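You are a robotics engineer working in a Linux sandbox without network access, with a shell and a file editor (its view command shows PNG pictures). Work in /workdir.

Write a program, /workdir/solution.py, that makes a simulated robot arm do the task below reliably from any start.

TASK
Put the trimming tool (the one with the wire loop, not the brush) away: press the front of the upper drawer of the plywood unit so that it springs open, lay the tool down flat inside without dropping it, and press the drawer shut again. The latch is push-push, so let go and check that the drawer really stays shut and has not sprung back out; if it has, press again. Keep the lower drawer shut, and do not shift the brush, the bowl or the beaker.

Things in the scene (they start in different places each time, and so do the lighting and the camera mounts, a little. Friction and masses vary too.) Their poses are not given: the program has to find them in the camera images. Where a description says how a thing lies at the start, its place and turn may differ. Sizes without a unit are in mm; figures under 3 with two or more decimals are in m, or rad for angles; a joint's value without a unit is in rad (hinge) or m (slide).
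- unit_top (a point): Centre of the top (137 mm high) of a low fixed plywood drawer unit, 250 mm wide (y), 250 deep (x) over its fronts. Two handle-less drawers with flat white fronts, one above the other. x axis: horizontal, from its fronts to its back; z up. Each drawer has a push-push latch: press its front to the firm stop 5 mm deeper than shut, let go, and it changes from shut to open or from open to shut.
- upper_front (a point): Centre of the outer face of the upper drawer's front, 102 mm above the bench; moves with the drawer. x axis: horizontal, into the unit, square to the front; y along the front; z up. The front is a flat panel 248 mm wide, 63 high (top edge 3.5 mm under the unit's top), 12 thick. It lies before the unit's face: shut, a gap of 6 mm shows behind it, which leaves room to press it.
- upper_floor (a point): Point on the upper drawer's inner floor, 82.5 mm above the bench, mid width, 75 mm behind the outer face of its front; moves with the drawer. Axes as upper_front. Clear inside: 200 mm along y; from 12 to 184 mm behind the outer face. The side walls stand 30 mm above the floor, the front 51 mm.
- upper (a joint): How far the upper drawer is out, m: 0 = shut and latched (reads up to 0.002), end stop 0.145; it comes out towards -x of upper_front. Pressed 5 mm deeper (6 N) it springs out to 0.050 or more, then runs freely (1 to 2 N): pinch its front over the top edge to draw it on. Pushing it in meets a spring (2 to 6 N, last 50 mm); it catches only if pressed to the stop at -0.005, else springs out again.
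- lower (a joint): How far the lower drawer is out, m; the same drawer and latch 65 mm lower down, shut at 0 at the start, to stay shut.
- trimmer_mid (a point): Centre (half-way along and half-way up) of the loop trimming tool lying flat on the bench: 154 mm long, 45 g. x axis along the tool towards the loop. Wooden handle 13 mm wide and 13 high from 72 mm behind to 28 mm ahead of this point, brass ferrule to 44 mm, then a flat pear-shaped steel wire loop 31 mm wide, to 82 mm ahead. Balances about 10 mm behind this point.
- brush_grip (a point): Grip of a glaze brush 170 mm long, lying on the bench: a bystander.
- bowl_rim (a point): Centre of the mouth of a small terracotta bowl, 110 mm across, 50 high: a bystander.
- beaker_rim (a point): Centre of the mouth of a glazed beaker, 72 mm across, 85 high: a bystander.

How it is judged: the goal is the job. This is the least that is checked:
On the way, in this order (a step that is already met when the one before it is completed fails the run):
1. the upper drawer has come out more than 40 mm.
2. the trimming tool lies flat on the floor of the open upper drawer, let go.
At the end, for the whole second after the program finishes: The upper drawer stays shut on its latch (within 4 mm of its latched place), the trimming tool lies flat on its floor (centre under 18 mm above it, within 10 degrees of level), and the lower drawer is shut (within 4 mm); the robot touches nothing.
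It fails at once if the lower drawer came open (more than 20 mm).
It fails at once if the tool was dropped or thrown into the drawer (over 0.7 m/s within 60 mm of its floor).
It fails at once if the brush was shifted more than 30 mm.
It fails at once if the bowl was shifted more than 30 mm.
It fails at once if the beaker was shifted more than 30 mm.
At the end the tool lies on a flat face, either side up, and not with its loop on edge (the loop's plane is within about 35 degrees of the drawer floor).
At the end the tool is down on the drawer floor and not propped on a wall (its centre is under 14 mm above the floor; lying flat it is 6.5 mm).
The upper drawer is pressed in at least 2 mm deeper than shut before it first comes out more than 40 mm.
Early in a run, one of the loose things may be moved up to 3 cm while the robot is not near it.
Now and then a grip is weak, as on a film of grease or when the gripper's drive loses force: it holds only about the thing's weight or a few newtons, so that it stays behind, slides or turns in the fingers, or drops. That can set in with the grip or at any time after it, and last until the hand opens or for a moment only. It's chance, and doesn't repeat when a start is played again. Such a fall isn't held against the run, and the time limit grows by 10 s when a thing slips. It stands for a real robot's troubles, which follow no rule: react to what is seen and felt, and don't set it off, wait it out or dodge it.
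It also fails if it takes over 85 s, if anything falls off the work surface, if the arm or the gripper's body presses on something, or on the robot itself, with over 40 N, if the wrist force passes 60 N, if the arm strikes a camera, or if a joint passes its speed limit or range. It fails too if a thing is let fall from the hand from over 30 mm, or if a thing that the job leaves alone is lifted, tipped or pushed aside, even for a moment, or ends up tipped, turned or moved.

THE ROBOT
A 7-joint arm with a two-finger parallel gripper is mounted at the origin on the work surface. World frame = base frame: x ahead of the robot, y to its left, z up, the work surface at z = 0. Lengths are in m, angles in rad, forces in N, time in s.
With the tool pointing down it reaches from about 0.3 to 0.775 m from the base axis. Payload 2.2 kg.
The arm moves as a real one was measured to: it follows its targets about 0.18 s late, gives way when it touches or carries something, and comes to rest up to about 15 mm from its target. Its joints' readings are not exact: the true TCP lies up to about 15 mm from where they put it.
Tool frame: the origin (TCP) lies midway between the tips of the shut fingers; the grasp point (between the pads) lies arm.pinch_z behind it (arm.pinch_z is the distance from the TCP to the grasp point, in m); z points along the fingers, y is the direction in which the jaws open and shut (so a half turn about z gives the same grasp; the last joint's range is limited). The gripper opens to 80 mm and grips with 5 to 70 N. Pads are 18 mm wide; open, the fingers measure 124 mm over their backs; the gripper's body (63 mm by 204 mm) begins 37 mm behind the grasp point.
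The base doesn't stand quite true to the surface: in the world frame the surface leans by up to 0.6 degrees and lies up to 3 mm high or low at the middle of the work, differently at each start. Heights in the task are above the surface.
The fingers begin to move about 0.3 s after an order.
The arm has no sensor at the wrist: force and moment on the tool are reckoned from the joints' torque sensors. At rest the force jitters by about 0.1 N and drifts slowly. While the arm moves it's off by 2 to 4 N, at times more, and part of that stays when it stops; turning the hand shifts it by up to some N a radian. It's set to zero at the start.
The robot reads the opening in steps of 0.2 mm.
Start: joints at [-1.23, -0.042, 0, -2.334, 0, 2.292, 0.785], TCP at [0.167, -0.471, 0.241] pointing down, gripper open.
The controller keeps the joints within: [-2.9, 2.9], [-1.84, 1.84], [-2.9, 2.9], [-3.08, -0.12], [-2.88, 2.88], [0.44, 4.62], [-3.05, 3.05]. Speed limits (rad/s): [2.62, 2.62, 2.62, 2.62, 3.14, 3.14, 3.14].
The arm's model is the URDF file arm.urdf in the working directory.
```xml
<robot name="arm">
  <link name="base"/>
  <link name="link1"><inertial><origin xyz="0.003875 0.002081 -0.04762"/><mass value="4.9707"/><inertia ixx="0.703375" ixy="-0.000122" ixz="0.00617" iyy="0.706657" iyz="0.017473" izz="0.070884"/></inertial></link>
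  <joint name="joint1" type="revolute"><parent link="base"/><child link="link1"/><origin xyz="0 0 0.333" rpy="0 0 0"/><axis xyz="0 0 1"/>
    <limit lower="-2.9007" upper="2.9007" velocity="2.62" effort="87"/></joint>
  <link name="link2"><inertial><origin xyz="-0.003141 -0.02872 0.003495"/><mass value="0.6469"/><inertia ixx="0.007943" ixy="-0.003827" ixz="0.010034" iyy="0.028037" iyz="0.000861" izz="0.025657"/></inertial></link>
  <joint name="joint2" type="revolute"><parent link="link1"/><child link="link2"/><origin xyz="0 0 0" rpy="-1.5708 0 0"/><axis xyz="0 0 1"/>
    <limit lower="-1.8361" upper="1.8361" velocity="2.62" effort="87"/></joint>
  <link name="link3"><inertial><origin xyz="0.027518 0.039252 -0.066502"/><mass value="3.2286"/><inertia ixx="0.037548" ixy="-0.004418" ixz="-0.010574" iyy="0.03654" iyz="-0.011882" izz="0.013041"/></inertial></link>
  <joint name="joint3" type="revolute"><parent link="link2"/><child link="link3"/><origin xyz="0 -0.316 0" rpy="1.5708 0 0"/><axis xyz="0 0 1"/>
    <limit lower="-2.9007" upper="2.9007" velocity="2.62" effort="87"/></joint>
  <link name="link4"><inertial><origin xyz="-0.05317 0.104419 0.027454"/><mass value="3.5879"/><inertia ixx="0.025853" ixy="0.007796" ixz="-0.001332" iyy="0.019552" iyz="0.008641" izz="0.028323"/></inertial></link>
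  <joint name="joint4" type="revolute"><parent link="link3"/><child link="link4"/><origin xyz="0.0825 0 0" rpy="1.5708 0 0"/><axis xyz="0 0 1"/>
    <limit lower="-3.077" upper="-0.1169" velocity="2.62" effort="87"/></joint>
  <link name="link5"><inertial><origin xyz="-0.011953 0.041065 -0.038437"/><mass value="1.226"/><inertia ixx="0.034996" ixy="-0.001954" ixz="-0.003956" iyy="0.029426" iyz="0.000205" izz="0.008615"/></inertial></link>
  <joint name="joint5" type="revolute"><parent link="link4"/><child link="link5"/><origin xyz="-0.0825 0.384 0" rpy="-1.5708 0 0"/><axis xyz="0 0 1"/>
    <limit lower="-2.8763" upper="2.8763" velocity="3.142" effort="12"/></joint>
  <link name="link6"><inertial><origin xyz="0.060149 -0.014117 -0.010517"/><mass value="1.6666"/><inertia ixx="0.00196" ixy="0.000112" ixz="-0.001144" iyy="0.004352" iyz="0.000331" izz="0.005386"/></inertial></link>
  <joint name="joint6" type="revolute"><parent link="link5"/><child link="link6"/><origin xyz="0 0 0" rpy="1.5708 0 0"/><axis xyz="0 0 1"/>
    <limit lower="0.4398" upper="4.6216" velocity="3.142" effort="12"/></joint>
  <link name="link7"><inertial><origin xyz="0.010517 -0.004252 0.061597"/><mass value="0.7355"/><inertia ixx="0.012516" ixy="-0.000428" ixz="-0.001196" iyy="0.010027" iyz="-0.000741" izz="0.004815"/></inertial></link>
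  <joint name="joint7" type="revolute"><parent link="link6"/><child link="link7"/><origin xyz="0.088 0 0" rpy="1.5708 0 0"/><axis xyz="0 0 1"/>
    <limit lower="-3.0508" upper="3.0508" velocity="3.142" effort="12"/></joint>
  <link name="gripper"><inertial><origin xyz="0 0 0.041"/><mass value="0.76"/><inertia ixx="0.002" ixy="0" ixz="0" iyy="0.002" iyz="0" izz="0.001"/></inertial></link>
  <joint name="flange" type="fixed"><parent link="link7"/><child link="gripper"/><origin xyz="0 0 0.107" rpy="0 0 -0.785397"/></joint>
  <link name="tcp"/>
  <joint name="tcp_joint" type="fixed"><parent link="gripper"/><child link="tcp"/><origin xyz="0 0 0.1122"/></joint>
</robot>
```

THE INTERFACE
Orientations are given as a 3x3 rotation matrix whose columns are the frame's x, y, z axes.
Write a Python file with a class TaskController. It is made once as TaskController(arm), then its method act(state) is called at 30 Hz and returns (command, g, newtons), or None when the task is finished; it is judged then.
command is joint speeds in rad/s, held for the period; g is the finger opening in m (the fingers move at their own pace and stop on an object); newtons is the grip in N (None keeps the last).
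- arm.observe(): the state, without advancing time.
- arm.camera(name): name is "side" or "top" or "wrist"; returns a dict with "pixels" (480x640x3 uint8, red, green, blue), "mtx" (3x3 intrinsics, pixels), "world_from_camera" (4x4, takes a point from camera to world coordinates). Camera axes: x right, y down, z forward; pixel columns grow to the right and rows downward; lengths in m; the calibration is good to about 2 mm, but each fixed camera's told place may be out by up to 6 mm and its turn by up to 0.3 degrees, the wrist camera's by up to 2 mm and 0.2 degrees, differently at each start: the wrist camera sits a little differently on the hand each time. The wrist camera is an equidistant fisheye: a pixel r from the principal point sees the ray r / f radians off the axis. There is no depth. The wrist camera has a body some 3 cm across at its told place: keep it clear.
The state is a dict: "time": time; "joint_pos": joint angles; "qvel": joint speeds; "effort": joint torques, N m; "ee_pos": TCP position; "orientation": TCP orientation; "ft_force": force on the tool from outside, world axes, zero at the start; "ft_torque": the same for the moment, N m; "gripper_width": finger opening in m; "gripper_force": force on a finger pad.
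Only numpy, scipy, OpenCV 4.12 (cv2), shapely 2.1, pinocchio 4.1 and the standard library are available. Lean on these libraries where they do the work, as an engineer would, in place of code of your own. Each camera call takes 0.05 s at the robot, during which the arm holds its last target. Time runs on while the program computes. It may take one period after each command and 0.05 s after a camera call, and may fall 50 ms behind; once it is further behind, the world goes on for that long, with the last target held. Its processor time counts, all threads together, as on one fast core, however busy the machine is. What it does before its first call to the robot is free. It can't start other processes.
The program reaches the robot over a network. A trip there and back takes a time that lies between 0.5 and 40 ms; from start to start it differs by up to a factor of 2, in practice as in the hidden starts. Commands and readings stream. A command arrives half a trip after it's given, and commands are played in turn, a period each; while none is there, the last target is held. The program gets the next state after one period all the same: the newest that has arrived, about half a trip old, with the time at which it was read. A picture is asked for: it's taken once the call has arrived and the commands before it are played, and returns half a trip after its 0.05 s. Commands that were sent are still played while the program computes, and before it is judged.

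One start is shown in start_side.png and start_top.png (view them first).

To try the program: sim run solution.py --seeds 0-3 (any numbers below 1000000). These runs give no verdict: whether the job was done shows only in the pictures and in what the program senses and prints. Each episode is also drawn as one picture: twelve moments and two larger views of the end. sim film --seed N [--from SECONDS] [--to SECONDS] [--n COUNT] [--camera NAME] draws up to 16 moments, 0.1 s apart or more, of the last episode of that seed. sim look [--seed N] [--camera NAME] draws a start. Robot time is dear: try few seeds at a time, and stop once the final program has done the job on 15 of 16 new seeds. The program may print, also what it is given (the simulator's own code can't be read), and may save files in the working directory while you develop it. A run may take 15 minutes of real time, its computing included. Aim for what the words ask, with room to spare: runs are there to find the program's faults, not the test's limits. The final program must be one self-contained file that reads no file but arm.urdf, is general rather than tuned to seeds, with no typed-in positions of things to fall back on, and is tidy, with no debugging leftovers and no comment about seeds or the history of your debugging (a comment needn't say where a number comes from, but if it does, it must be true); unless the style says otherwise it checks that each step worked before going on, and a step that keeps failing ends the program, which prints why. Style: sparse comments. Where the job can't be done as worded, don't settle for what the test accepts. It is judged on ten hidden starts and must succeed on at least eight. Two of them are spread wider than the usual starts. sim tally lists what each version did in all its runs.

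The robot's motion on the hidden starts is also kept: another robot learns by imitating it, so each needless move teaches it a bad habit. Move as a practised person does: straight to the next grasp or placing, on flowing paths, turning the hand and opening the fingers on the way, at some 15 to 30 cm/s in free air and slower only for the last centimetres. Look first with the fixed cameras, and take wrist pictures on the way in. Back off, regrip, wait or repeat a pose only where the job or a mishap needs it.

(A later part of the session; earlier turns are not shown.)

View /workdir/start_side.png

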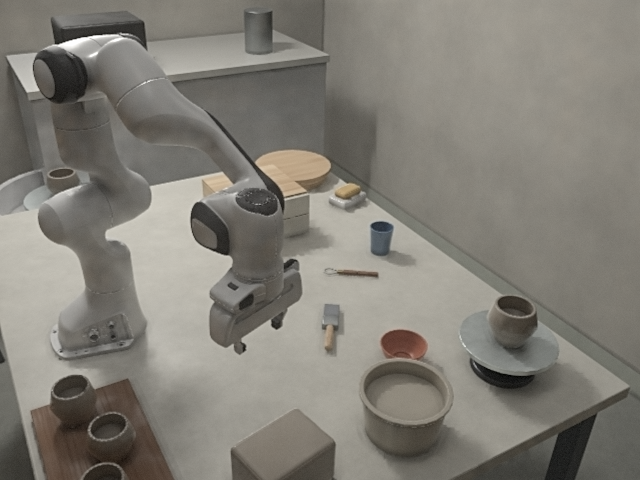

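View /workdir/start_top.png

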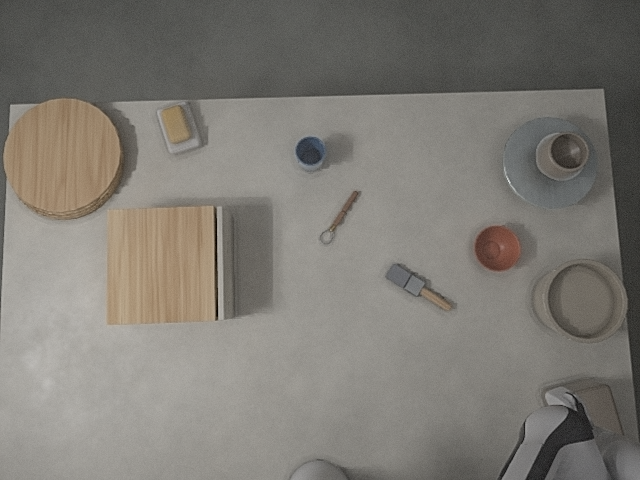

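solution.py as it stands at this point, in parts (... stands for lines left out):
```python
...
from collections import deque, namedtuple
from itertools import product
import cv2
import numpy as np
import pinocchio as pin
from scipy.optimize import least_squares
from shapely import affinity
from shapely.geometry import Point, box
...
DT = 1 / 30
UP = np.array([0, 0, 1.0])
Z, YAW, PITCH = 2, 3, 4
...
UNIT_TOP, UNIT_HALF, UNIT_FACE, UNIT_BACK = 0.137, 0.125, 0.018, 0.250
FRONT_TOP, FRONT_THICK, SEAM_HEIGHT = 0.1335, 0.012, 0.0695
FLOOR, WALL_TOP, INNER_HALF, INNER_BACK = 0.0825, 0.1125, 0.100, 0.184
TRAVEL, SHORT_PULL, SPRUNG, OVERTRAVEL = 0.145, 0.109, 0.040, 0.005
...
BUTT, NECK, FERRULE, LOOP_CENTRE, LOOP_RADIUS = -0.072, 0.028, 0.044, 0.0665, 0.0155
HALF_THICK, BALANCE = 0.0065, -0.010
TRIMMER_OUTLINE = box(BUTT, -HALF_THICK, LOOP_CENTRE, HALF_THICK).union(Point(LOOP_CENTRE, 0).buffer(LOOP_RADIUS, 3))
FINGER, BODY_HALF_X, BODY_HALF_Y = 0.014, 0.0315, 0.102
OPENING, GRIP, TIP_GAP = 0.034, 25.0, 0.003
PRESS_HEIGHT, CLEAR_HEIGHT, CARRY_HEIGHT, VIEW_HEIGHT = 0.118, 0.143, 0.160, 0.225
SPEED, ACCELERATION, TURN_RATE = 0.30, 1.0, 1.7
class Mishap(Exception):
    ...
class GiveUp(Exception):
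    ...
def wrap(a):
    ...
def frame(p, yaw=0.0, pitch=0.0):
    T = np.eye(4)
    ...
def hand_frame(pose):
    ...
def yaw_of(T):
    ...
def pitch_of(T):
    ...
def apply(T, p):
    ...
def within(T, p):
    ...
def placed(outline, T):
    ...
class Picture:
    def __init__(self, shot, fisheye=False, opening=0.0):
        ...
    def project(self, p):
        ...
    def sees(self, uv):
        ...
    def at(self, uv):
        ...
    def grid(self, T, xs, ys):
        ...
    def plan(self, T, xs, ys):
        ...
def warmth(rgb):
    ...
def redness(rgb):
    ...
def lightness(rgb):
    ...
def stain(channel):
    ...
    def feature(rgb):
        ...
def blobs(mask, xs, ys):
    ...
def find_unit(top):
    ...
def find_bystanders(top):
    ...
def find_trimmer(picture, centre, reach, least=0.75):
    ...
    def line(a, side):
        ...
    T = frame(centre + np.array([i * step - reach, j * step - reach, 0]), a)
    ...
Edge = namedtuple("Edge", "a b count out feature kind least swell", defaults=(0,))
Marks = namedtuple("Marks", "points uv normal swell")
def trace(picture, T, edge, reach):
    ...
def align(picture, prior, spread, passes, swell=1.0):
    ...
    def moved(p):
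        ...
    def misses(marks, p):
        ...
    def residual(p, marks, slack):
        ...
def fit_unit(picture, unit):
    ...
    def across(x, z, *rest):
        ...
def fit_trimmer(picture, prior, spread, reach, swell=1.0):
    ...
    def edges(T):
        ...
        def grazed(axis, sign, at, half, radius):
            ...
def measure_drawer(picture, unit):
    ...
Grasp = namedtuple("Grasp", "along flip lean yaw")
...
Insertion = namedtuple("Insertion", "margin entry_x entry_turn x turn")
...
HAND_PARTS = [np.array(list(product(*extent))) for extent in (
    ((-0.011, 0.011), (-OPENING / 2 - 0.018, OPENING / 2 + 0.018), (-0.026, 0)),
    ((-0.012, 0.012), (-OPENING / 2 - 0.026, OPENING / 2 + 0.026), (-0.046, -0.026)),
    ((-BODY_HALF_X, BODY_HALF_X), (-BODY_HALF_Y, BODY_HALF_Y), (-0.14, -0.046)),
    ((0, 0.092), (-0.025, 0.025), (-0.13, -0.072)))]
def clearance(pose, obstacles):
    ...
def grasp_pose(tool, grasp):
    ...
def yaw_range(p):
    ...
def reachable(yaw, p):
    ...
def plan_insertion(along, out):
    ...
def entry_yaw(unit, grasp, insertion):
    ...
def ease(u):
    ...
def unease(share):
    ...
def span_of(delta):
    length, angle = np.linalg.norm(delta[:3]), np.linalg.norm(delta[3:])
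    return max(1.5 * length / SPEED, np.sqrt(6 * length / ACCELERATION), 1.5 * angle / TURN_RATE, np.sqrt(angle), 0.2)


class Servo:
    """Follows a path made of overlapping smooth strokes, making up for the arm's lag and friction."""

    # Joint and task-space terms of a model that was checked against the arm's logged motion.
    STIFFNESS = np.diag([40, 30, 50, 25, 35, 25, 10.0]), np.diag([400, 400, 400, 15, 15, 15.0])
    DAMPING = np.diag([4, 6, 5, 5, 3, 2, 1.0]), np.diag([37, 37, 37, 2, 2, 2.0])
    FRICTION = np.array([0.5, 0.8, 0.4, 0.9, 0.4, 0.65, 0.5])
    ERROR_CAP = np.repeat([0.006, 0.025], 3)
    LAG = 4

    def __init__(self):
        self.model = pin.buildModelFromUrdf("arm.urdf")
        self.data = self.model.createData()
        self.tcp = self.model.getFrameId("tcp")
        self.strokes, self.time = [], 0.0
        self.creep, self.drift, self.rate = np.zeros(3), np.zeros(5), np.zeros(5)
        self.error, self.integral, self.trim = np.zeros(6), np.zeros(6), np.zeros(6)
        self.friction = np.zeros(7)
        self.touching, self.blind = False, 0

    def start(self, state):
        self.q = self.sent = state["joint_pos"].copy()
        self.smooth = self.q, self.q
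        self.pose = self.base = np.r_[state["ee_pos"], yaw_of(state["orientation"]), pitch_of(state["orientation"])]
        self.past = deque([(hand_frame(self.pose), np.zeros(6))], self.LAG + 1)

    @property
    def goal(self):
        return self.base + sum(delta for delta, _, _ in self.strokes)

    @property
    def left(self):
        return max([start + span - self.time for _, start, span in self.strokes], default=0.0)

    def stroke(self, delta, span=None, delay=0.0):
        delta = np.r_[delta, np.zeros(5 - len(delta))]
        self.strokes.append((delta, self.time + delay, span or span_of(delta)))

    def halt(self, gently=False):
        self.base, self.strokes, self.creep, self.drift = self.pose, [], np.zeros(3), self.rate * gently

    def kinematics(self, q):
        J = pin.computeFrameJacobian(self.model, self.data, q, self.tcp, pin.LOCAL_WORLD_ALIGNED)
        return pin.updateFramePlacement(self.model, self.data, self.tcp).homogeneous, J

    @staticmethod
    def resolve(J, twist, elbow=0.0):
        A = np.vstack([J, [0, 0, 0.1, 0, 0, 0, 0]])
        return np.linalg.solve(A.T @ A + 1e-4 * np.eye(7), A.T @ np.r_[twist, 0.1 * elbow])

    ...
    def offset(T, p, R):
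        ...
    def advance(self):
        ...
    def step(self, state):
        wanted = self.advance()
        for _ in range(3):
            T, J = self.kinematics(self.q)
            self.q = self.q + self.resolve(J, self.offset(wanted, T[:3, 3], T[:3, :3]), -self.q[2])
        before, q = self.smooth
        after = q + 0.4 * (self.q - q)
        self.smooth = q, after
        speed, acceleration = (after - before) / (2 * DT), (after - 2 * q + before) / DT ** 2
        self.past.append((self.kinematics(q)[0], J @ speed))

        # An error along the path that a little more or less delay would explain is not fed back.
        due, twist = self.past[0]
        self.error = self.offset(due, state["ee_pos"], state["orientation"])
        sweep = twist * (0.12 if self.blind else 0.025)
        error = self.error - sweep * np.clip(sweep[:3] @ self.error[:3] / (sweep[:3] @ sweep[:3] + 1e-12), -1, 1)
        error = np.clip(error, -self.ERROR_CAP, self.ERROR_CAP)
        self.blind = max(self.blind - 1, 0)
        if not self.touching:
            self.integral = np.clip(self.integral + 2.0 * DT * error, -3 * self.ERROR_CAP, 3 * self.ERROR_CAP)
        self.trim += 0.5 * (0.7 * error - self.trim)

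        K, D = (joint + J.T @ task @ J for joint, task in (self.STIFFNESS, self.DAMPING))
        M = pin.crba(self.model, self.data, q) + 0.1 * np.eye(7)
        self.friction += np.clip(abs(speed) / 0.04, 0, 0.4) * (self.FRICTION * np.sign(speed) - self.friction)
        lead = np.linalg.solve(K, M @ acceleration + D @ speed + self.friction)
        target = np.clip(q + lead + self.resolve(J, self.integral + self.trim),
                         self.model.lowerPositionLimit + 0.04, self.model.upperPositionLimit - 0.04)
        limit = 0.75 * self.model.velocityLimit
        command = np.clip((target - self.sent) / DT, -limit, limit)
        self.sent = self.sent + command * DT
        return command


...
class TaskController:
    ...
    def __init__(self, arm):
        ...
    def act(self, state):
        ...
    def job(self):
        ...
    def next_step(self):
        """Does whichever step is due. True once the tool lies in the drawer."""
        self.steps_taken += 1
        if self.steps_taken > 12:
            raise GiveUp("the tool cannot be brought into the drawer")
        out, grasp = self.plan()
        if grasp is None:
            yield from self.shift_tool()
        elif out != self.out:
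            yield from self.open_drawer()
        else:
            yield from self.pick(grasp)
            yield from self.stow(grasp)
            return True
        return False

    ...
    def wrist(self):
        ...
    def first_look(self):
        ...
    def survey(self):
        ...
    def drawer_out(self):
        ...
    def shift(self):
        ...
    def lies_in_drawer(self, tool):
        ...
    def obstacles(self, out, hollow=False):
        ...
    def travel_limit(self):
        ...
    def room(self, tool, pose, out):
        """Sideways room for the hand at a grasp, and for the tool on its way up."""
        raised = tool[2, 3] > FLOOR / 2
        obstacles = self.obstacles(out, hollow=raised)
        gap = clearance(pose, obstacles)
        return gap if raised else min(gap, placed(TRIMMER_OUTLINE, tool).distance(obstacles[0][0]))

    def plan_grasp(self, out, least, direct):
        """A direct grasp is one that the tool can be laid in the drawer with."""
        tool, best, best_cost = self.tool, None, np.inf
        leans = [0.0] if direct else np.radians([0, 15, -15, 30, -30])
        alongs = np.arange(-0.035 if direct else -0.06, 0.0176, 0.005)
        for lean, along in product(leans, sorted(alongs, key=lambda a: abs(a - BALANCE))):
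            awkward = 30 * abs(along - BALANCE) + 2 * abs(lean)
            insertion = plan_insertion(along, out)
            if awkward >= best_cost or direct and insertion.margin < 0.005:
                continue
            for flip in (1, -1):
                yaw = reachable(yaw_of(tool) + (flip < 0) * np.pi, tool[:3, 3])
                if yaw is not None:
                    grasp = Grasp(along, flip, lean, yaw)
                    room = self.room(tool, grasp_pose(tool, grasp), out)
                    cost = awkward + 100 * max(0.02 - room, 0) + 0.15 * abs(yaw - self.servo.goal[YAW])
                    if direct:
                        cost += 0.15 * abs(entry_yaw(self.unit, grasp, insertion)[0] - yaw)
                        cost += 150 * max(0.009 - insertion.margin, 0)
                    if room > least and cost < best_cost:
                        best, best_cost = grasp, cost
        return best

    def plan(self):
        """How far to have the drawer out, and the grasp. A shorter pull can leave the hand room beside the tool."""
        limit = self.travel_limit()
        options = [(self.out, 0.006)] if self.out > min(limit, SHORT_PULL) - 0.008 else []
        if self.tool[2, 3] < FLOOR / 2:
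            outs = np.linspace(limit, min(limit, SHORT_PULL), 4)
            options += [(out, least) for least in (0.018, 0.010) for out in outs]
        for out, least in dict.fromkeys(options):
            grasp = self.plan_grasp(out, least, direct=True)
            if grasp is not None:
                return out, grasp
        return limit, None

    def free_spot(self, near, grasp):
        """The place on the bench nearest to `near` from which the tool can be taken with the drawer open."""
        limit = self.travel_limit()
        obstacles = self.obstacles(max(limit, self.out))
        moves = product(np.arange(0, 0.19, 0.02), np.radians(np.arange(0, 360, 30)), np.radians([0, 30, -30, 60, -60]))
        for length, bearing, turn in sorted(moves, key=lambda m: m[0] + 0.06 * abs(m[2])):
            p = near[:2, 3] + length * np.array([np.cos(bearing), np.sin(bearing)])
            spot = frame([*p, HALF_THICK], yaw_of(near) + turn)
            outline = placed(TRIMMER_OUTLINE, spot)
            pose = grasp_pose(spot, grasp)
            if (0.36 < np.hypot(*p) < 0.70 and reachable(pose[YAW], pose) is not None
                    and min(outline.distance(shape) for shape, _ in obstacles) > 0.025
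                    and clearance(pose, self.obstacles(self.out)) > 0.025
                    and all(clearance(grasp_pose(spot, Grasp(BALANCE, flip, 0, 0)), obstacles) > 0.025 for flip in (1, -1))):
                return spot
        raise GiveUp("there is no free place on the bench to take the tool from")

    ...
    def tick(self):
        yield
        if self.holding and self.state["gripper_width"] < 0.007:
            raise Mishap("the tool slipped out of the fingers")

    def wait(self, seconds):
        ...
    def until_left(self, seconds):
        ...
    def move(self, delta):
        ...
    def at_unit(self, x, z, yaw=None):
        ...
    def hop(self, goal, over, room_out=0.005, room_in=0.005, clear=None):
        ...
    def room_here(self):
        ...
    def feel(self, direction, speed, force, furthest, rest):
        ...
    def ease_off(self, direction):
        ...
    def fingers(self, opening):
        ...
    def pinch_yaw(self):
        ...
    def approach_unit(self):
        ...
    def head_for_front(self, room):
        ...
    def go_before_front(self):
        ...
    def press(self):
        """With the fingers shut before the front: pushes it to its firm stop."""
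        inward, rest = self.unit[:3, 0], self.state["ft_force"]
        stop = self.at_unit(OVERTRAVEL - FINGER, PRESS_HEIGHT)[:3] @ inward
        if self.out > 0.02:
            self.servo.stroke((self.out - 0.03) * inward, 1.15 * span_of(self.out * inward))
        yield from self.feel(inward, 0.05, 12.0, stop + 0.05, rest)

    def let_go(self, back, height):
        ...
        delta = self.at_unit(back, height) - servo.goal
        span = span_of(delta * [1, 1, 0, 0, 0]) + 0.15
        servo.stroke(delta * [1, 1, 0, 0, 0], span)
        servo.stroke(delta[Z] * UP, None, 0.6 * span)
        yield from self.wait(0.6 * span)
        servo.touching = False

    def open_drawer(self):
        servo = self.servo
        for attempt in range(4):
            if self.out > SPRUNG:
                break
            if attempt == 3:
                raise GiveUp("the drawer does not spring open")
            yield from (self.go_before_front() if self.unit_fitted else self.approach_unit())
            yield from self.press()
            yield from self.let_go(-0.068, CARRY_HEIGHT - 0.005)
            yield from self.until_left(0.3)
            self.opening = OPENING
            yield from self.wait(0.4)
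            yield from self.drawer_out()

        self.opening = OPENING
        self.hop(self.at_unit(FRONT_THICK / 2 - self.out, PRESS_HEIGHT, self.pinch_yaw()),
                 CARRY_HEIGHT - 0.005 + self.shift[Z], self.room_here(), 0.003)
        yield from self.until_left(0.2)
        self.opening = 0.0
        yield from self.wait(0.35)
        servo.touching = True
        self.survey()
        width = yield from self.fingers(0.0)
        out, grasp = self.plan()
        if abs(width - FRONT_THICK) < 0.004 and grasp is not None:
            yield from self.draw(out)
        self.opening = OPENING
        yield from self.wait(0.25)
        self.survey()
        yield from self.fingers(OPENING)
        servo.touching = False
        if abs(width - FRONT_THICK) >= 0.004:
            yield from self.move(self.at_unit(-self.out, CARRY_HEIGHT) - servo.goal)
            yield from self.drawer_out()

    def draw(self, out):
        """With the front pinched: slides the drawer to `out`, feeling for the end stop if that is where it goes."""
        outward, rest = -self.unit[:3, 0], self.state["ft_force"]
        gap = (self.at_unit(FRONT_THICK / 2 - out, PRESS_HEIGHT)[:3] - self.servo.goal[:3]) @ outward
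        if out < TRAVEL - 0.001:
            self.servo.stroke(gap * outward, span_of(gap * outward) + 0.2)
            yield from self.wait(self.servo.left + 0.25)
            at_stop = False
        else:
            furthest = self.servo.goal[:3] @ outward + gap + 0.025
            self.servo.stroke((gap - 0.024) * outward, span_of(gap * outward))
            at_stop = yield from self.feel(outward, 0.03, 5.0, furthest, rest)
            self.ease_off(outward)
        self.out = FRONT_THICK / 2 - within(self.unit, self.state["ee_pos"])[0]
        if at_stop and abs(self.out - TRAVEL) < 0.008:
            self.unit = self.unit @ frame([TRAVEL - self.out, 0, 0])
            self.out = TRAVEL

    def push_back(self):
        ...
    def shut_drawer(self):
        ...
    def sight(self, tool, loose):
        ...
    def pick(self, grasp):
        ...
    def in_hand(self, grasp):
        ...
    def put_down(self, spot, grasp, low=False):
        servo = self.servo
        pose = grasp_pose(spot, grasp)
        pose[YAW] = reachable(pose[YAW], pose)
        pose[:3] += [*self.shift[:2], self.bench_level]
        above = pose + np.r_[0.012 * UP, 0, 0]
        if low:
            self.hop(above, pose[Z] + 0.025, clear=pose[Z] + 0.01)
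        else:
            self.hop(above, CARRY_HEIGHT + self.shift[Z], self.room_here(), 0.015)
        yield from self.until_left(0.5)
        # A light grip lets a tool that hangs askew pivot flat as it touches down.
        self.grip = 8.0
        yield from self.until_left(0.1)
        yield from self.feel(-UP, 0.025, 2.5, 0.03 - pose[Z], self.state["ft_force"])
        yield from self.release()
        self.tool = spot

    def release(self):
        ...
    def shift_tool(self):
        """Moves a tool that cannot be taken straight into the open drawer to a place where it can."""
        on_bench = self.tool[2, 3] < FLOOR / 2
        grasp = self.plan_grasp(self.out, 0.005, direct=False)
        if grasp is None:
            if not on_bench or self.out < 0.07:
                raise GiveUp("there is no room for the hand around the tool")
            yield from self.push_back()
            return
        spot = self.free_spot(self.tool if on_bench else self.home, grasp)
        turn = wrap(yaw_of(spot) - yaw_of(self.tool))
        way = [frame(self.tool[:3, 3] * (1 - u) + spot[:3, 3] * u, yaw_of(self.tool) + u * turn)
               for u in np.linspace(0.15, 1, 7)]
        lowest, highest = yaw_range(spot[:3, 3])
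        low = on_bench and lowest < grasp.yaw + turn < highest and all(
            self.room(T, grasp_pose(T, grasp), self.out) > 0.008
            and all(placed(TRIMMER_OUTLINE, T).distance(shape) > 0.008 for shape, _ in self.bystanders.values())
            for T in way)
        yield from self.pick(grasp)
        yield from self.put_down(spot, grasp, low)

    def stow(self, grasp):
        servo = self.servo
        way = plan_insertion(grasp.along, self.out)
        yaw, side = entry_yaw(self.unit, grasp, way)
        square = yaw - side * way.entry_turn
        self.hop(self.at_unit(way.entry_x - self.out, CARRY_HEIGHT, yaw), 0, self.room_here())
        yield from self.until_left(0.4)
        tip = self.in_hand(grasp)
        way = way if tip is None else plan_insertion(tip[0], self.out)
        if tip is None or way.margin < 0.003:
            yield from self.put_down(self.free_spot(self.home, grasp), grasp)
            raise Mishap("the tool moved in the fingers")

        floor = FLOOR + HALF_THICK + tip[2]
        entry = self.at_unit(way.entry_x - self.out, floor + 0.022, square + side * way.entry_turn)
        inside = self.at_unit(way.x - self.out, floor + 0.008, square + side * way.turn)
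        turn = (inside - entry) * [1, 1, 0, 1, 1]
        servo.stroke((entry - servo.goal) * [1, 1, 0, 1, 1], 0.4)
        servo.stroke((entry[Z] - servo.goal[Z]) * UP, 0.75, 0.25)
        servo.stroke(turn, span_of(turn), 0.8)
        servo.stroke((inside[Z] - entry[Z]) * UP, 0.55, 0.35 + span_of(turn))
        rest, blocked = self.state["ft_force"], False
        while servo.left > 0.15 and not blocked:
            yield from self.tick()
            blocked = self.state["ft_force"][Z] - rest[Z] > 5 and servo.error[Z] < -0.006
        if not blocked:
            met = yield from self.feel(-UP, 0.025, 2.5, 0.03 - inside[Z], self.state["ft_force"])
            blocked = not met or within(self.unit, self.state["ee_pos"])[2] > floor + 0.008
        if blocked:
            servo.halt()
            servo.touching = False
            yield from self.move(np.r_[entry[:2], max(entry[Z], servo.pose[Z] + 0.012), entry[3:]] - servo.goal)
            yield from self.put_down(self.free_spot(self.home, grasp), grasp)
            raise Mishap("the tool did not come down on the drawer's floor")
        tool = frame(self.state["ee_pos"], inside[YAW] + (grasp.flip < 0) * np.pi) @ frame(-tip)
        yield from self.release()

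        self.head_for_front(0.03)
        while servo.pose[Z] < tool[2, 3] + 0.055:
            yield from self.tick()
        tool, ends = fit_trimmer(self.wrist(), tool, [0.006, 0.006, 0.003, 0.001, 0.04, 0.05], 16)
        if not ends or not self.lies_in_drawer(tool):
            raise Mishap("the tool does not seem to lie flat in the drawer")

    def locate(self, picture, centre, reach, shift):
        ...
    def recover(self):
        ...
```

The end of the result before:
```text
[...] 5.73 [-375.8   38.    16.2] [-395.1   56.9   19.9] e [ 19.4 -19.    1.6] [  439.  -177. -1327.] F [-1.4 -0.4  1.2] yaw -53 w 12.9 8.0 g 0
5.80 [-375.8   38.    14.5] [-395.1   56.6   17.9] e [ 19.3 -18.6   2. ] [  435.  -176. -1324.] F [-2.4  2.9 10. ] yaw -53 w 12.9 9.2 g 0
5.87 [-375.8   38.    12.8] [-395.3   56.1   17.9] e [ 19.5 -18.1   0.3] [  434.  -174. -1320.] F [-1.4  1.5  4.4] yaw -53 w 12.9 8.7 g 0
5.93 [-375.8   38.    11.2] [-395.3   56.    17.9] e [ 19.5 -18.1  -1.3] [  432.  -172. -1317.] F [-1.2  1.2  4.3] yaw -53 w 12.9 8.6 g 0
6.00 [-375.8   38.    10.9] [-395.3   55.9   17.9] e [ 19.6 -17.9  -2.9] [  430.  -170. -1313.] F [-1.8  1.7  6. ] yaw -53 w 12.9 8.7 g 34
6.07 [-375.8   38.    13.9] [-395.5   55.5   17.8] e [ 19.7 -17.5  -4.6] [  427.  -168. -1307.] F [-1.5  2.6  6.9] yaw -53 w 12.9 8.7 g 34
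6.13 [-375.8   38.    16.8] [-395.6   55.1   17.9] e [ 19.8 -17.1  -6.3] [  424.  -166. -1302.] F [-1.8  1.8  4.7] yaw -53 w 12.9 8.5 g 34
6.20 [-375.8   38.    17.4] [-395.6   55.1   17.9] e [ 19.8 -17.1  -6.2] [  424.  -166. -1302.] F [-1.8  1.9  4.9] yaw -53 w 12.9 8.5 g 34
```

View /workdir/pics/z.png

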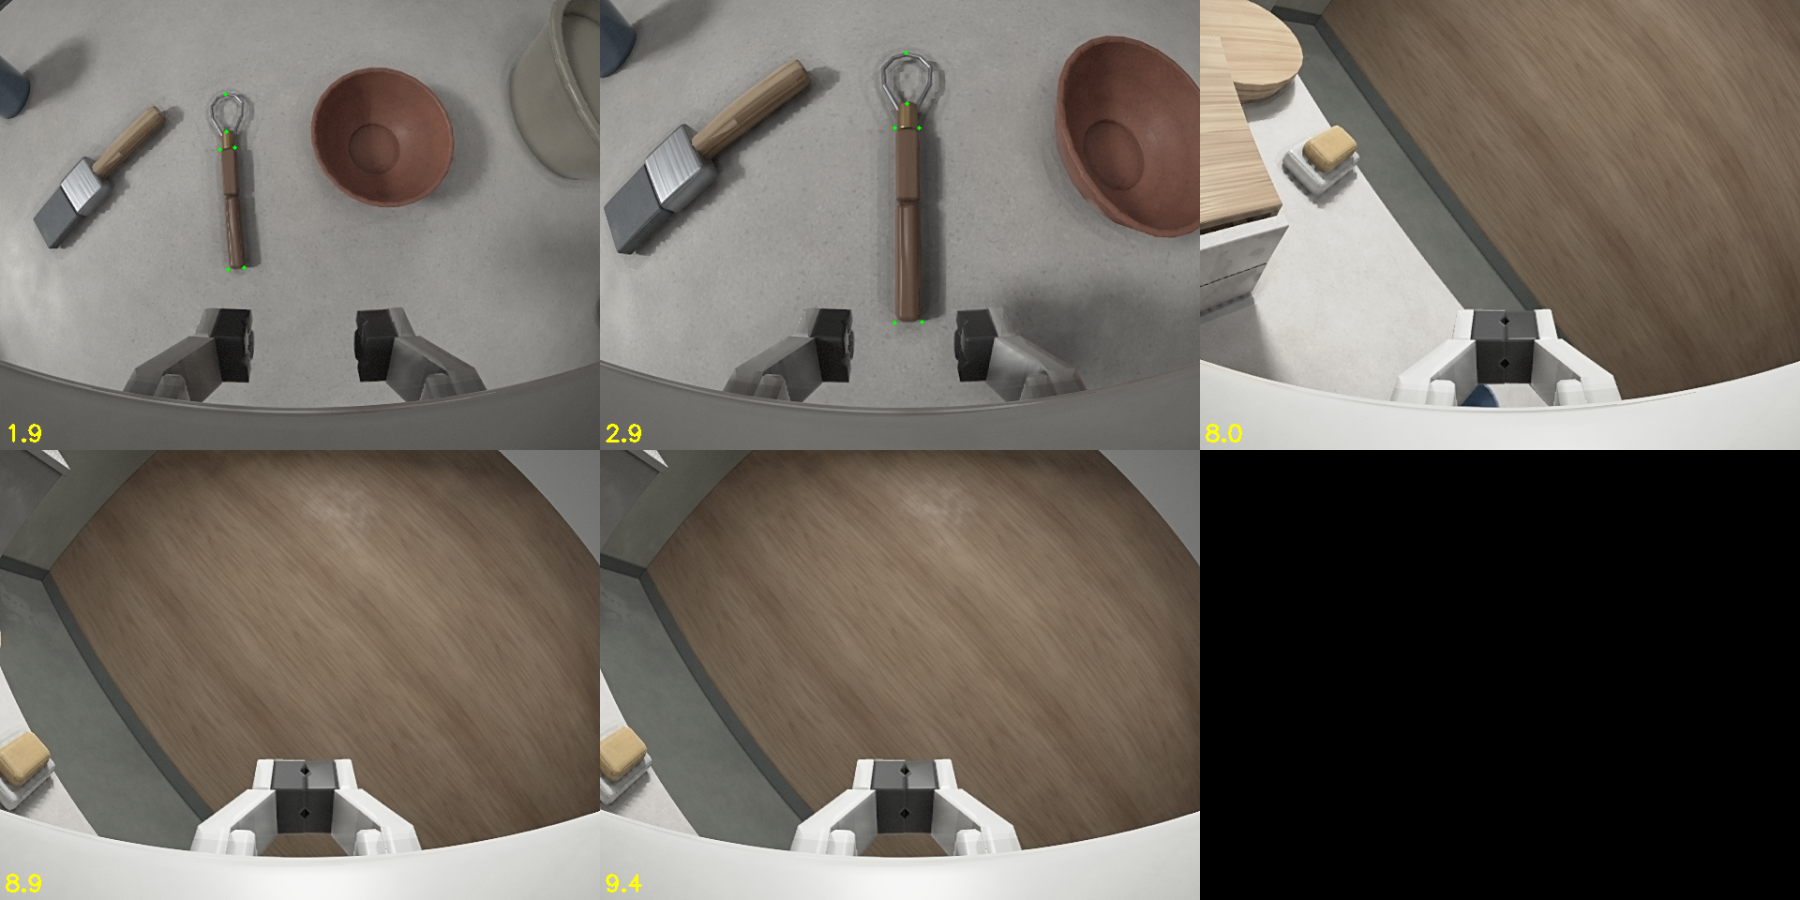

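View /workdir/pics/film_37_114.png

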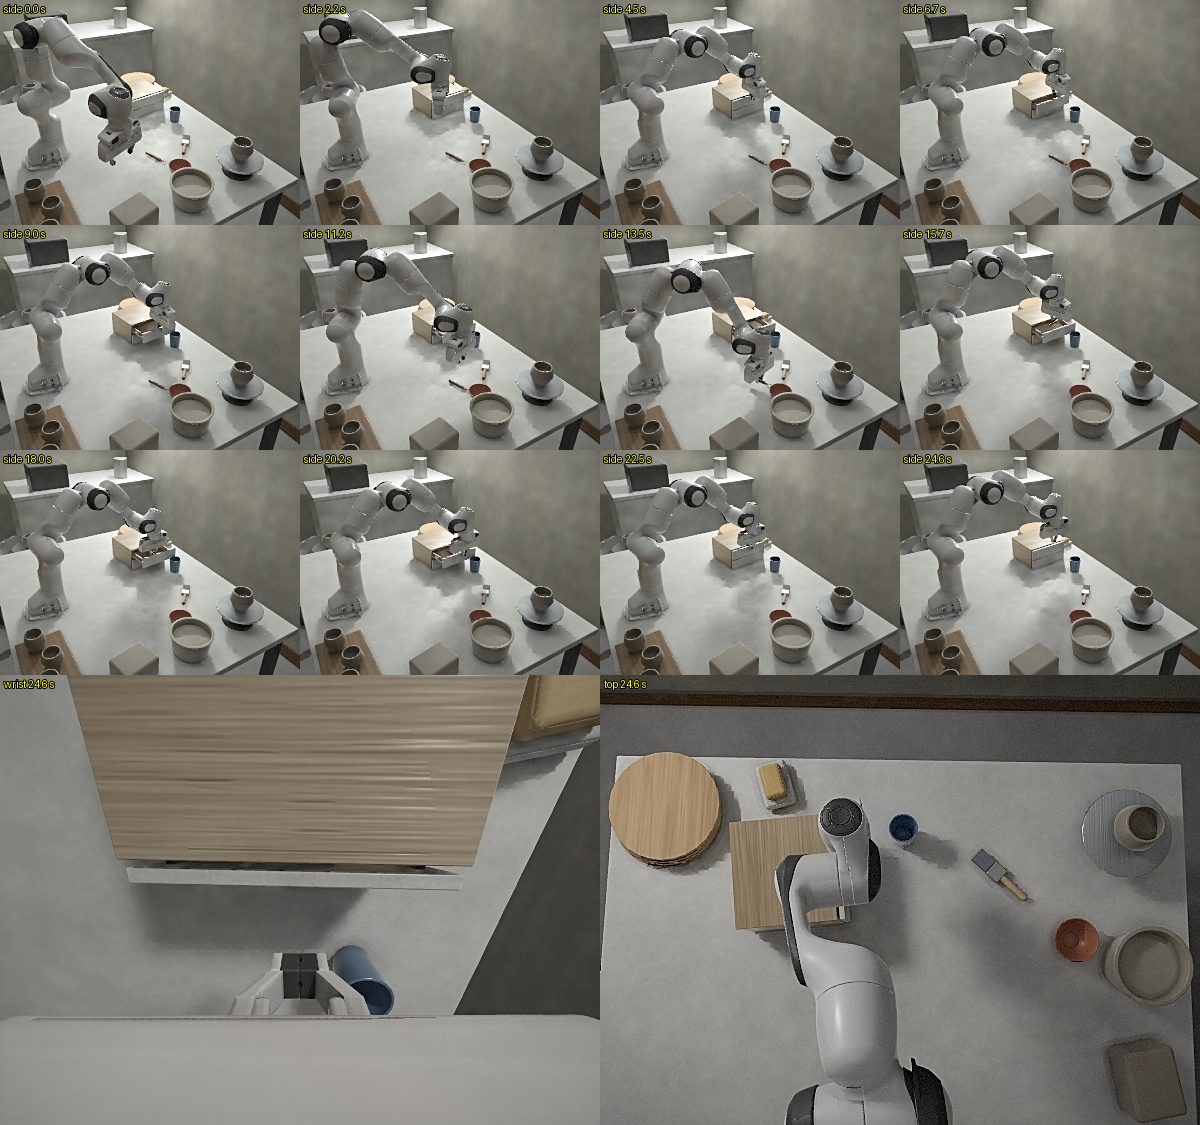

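```bash
cd /workdir; python3 - <<'E'
exec(open('dev/ed.py').read())
rep('''    def resolve(J, twist, elbow=0.0):
        A = np.vstack([J, [0, 0, 0.1, 0, 0, 0, 0]])
        return np.linalg.solve(A.T @ A + 1e-4 * np.eye(7), A.T @ np.r_[twist, 0.1 * elbow])
''','''    def resolve(J, twist, q=0.0):
        """The joint step for a twist. The spare freedom keeps joints 3 and 5 small, away from a wrist flip."""
        U, gain, V = np.linalg.svd(J)
        step = V[:6].T @ (gain / (gain ** 2 + 1e-4) * (U.T @ twist))
        spare = V[6, [2, 4]]
        return step - V[6] * (spare @ (q + step)[[2, 4]]) / (spare @ spare + 1e-3)
''')
rep("T[:3, :3]), -self.q[2])","T[:3, :3]), self.q)")
rep('''        yield
        if self.holding''','''        yield
        if np.linalg.norm(self.servo.error[:3]) > 0.07 or np.linalg.norm(self.servo.error[3:]) > 0.6:
            raise GiveUp("the arm is not following its path")
        if self.holding''')
s=s.replace("self.feel(-UP, 0.025,","self.feel(-UP, 0.02,")
rep('''                    and all(clearance(grasp_pose(spot, Grasp(BALANCE, flip, 0, 0)), obstacles) > 0.025 for flip in (1, -1))):
''','''                    and self.plan_grasp(spot, out, 0.022, direct=True, alongs=[BALANCE]) is not None):
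''')
rep('''        limit = self.travel_limit()
        obstacles = self.obstacles(max(limit, self.out))
''','''        out = max(self.travel_limit(), self.out)
        obstacles = self.obstacles(out)
''')
rep("def plan_grasp(self, out, least, direct):","def plan_grasp(self, tool, out, least, direct, alongs=np.arange(-0.06, 0.016, 0.005)):")
rep("tool, best, best_cost = self.tool, None, np.inf","best, best_cost = None, np.inf")
rep("        alongs = np.arange(-0.035 if direct else -0.06, 0.0176, 0.005)\n","")
rep("direct and insertion.margin < 0.005","direct and (insertion.margin < 0.005 or abs(along - BALANCE) > 0.031)")
rep("self.plan_grasp(out, least, direct=True)","self.plan_grasp(self.tool, out, least, direct=True)")
rep("self.plan_grasp(self.out, 0.005, direct=False)","self.plan_grasp(self.tool, self.out, 0.005, direct=False)")
rep('''        yield from self.feel(inward, 0.05, 12.0, stop + 0.05, rest)
''','''        firm = yield from self.feel(inward, 0.05, 12.0, stop + 0.05, rest)
        deeper = self.state["ee_pos"] @ inward - stop
        if firm and self.out < 0.02 and abs(deeper) < 0.012:
            self.unit = self.unit @ frame([deeper, 0, 0])
''')
a=s.index("    def open_drawer(self):");b=s.index("    def draw(self")
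s=s[:a]+'''    def spring_open(self):
        for _ in range(3):
            yield from (self.go_before_front() if self.unit_fitted else self.approach_unit())
            yield from self.press()
            yield from self.let_go(-0.068, CARRY_HEIGHT - 0.005)
            yield from self.until_left(0.25)
            self.opening = OPENING
            yield from self.until_left(0)
            self.survey()
            yield from self.drawer_out()
            if self.out > SPRUNG:
                return
        raise GiveUp("the drawer does not spring open")

    def slide_drawer(self, out):
        servo = self.servo
        self.opening = OPENING
        self.hop(self.at_unit(FRONT_THICK / 2 - self.out, PRESS_HEIGHT, self.pinch_yaw()),
                 CARRY_HEIGHT - 0.005 + self.shift[Z], self.room_here(), 0.003)
        yield from self.until_left(0.2)
        self.opening = 0.0
        yield from self.wait(0.4)
        servo.touching = True
        pinched = abs((yield from self.fingers(0.0)) - FRONT_THICK) < 0.004
        if pinched:
            yield from self.draw(out)
        self.opening = OPENING
        yield from self.wait(0.25)
        self.survey()
        yield from self.fingers(OPENING)
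        servo.touching = False
        if not pinched:
            yield from self.move(self.at_unit(-self.out, CARRY_HEIGHT) - servo.goal)
            yield from self.drawer_out()

'''+s[b:]
rep('''        elif out != self.out:
            yield from self.open_drawer()
''','''        elif self.out < SPRUNG:
            yield from self.spring_open()
        elif out != self.out:
            yield from self.slide_drawer(out)
''')
rep("self.steps_taken > 12","self.steps_taken > 14")
save()
E
cat > dev/ik.py <<'E'
exec(open('/workdir/solution.py').read())
np.set_printoptions(precision=2,suppress=True,linewidth=200)
q0=np.array([-1.23,-.042,0,-2.334,0,2.292,.785]);rng=np.random.default_rng(0);R=[]
for n in range(150):
    S=Servo();T,_=S.kinematics(q0);st=lambda T:dict(joint_pos=q0,ee_pos=T[:3,3].copy(),orientation=T[:3,:3].copy());S.start(st(T))
    p=np.array([rng.uniform(.3,.74),rng.uniform(-.3,.1),.003]);y=rng.uniform(*yaw_range(p));lean=rng.choice([-.52,.52,0])
    if np.hypot(*p[:2])>.77: continue
    g=np.r_[p,y,lean];d=g+[0,0,.12,0,0]-S.goal;S.stroke(d);S.stroke([0,0,-.12],1,span_of(d));S.stroke([0,0,0,.5*np.sign(.5-y),0],.8,span_of(d)+1);Q=[];E=[]
    while S.left>0:
        S.step(st(S.past[0][0]));Q.append(S.q);E.append(np.linalg.norm(S.kinematics(S.q)[0][:3,3]-S.pose[:3]))
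    Q=np.array(Q);v=abs(np.diff(Q,axis=0)).max(0)*30;m=np.minimum(Q-S.model.lowerPositionLimit,S.model.upperPositionLimit-Q).min(0)
    if v.max()>2.2 or m.min()<.05 or E[-1]>.002: print(g,v,m.min().round(2),m.argmin(),round(E[-1]*1e3,1),Q[-1])
    R.append(np.r_[v,abs(Q[:,[2,4]]).max(0)])
print(np.max(R,0))
E
python3 dev/ik.py; for s in 109 139; do sim run dev/dbg.py --seeds $s; done
```

```text
[ 0.58 -0.19  0.   -2.15 -0.52] [1.05 0.57 0.44 0.7  0.84 0.73 1.87] 0.03 6 0.0 [ 0.32  0.83 -0.56 -1.97 -0.29  2.7   2.61]
[ 0.3   0.04  0.   -1.73  0.  ] [0.95 0.91 0.   0.61 0.   0.79 1.21] 0.01 3 0.0 [ 0.14  0.29 -0.   -2.94  0.    3.23  2.16]
[ 0.43 -0.13  0.   -2.2   0.52] [ 9.6   4.34  8.35  1.16 19.7   4.3  14.51] 0.49 3 0.0 [-1.03  0.58  0.57 -2.38  0.39  2.65  1.6 ]
[ 0.35 -0.03  0.    1.54 -0.52] [ 8.53  3.3   6.3   0.99 11.77  3.14  8.39] 0.12 3 0.0 [-1.36  0.7   0.8  -2.84 -0.23  3.29 -0.7 ]
[0.47 0.1  0.   3.73 0.52] [26.65  4.38 25.02  6.47 33.56  2.93 29.96] -0.01 3 0.0 [ 0.34  0.63 -0.08 -2.62  0.09  3.76 -2.25]
[ 0.48 -0.22  0.   -1.98 -0.52] [1.16 0.64 0.65 0.47 1.23 0.78 2.27] 0.06 6 0.0 [ 0.51  0.8  -0.75 -2.37  0.    3.09  2.21]
[ 0.62 -0.05  0.   -1.99 -0.52] [1.04 0.56 0.39 0.71 0.72 0.71 1.64] -0.0 6 0.0 [ 0.48  0.84 -0.5  -1.89 -0.31  2.61  2.68]
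[ 0.48  0.06  0.   -1.69 -0.52] [1.3  0.53 0.83 0.53 0.84 0.81 1.76] -0.15 6 0.0 [ 1.14  0.74 -0.78 -2.43 -0.09  2.94  2.55]
[ 0.69 -0.1   0.   -0.24  0.52] [ 0.54  9.22  0.25 16.93  0.24  7.72  1.  ] -0.12 3 5.9 [-0.06  1.49 -0.08 -0.41 -0.09  1.4   0.44]
[ 0.66 -0.03  0.    3.35  0.52] [1.54 0.5  1.35 0.27 2.17 0.91 2.79] 0.3 6 0.0 [ 0.22  0.82 -0.25 -2.04  0.05  3.34 -2.02]
[ 0.47  0.06  0.    1.27 -0.52] [11.01  5.24  9.1   1.84 15.2   5.12 10.52] 0.16 3 0.0 [-0.65  0.71  0.55 -2.58 -0.28  3.5   0.03]
[0.3  0.01 0.   3.54 0.52] [1.71 1.23 1.46 0.53 2.05 0.84 1.46] -0.24 3 0.0 [ 0.18  0.74 -0.05 -3.02  0.1   4.27 -2.17]
[ 0.44 -0.22  0.    1.3   0.52] [3.05 1.73 2.55 0.35 4.09 1.36 2.73] 0.68 3 0.0 [ 0.07  0.62 -0.4  -2.19 -0.38  2.49  0.03]
[ 0.52  0.1   0.   -0.84 -0.52] [ 7.4   3.55  6.63  1.   14.42  3.09 10.6 ] 0.19 3 0.0 [ 0.82  0.72 -0.47 -2.46  0.23  3.49  1.4 ]
[ 0.49 -0.07  0.   -1.5  -0.52] [3.47 1.96 2.96 0.49 5.12 1.52 3.46] 0.04 6 0.0 [ 0.83  0.77 -0.72 -2.52  0.16  3.3   1.93]
[ 0.38 -0.03  0.   -0.08 -0.52] [1.05 0.95 0.52 0.68 0.71 0.84 1.02] -0.04 3 0.0 [-0.65  0.63  0.28 -2.85 -0.36  3.84  0.23]
[ 0.45  0.08  0.   -0.76 -0.52] [10.41  1.66 10.19  1.05  5.61  1.79  4.63] -0.37 6 0.0 [-0.3   0.49  0.39 -2.44 -2.28  2.73  3.29]
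[ 0.31 -0.23  0.    2.32  0.52] [107.63 125.8   32.41  37.51  47.   120.54 166.01] -5.2 5 0.0 [-3.11 -1.12 -0.45 -4.82 -0.19  9.82 -4.15]
[ 0.31 -0.01  0.    1.97  0.52] [1.86 0.63 2.08 0.48 0.91 0.79 0.81] -0.01 3 0.0 [-1.87 -0.57  2.24 -2.85 -0.1   2.97 -0.19]
[ 0.47 -0.21  0.    1.79  0.52] [ 9.63  3.86  8.82  1.36 20.02  4.17 15.2 ] 0.58 3 0.0 [ 0.42  0.72 -0.68 -2.27 -0.25  2.79 -0.41]
[ 0.53 -0.13  0.   -2.07 -0.52] [1.13 0.51 0.63 0.58 0.93 0.76 1.99] -0.05 6 0.0 [ 0.58  0.77 -0.68 -2.22 -0.22  2.83  2.61]
[ 0.72 -0.23  0.    2.47 -0.52] [  3.92  55.5    0.98 102.18   0.5   46.65   3.63] -1.98 3 196.4 [-0.35  2.2   0.16  0.9   0.16  0.93 -1.54]
[ 0.38 -0.27  0.    1.73  0.52] [13.8   5.57 13.23  3.62 37.28  8.   30.83] 0.51 3 0.0 [ 0.42  0.74 -0.8  -2.47 -0.06  2.98 -0.63]
[ 0.46 -0.07  0.    0.79 -0.52] [15.74  8.66 15.    3.03 34.53 10.92 30.67] 0.24 3 0.0 [-0.68  0.65  0.33 -2.64 -0.3   3.67  0.33]
[ 0.46 -0.05  0.    1.69  0.52] [ 6.05  3.71  5.2   0.74 12.2   2.53  8.66] 0.5 3 0.0 [ 0.51  0.57 -0.45 -2.32 -0.41  2.56  0.06]
[ 0.71 -0.12  0.    2.17 -0.52] [ 1.46  9.76  0.34 18.04  0.59  8.1   1.51] 0.04 3 0.0 [-0.45  1.16  0.26 -1.1   0.25  2.01 -1.34]
[107.63 125.8   32.41 102.18  47.   120.54 166.01   2.24   2.63]
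seed 109: ran (9.76 s, 0.25 s of it while the program computed)
  peaks (forces smoothed over 0.04 s; joint_speed as a share of its limit): {'wrist_N': 11.57, 'joint_speed': 0.8}
  printed:
    0.00 pick [-60.    1.  -30.  -22.7] room 16 out 0
    1.93 fit_trimmer [ 519.4 -265.     6.5  -21.9    0. ] -> [ 516.2 -266.1   20.   -21.8   -0. ] 2
    2.87 fit_trimmer [ 516.2 -266.1   20.   -21.8   -0. ] -> [ 517.4 -260.9   21.1  -22.    -0. ] 2
    4.25 gripped [ 462.5 -237.9   22.2] 0.012402999999999999 [-0.7 -0.6 -0.1]
    6.32 feel True at [-376.9   38.3   20. ] F [-1.2 -1.6 -3.1]
    8.28 unit [540.7 190.3   0.   85.   -0. ] None
    Stopped: the arm is not following its path
    slow [(0.0, 0.31)]
    saved r_541_190
seed 109 drawn, picture: /workdir/pics/film_40_109.png
1 run
seed 139: ran (29.97 s, 0.18 s of it while the program computed)
  peaks (forces smoothed over 0.04 s; joint_speed as a share of its limit): {'wrist_N': 14.8, 'joint_speed': 0.52}
  printed:
    3.19 unit [565.9 159.3   0.   76.5  -0. ] [570.  158.5   7.6  77.9   0.6]
    5.06 feel True at [ -9.2   0.5 119.2] F [13.6 -1.9 -2.4]
    6.06 survey [-17.5  18.4   0.   -0.3   0. ] {'beaker': 1, 'bowl': 2, 'brush': 0}
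    6.06 drawer 0.049999999999999864
    6.06 pick [-10.    1.    0.  -62.5] room 56 out 50
    7.09 fit_trimmer [485.4 -31.4  14.1 -61.5   0. ] -> [486.1 -32.1  16.  -61.6  -0. ] 2
    7.82 fit_trimmer [486.1 -32.1  16.  -61.6  -0. ] -> [484.6 -28.7  15.  -60.9  -0. ] 2
    9.21 gripped [480.2 -19.2  11.8] 0.012717 [-0.5 -0.8 -0.3]
    11.18 feel True at [-231.4   58.4    1.9] F [ 0.  -0.8 -3.1]
    15.31 feel True at [-138.9    2.6  116.5] F [-5.1 -2.9  1.3]
    15.57 survey [0. 0. 0. 0. 0.] {'beaker': 0, 'bowl': 1, 'brush': 0}
    15.78 pick [-10.    1.    0.  -92.5] room 26 out 145
    17.04 fit_trimmer [466.2 -68.3  14.1 -92.8   0. ] -> [466.4 -69.1  15.8 -92.9  -0. ] 2
    18.00 fit_trimmer [466.4 -69.1  15.8 -92.9  -0. ] -> [465.7 -66.2  15.2 -92.4  -0. ] 2
    19.37 gripped [466.7 -55.5  11.6] 0.012717 [-0.6 -0.7  0.1]
    21.57 fit_trimmer [10.   0.   3.5  0.  -0. ] -> [ 9.9  0.9  3.7  0.1 -0.6] 1
    23.86 feel True at [-59.2   0.3  87.5] F [ 0.5 -0.5 -2.5]
    24.79 fit_trimmer [561.3 110.5  99.3  59.9  -0. ] -> [561.9 109.3 100.8  59.5  -0.9] 2
    27.25 feel True at [ -5.8  -0.5 121.1] F [12.3  1.4 -1.6]
    28.55 drawer 0.0
    28.6 s: the tool is put away and the drawer stays shut
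    slow [(0.0, 0.16), (6.1, 0.18)]
    saved r_566_159
seed 139 drawn, picture: /workdir/pics/film_41_139.png
1 run
```

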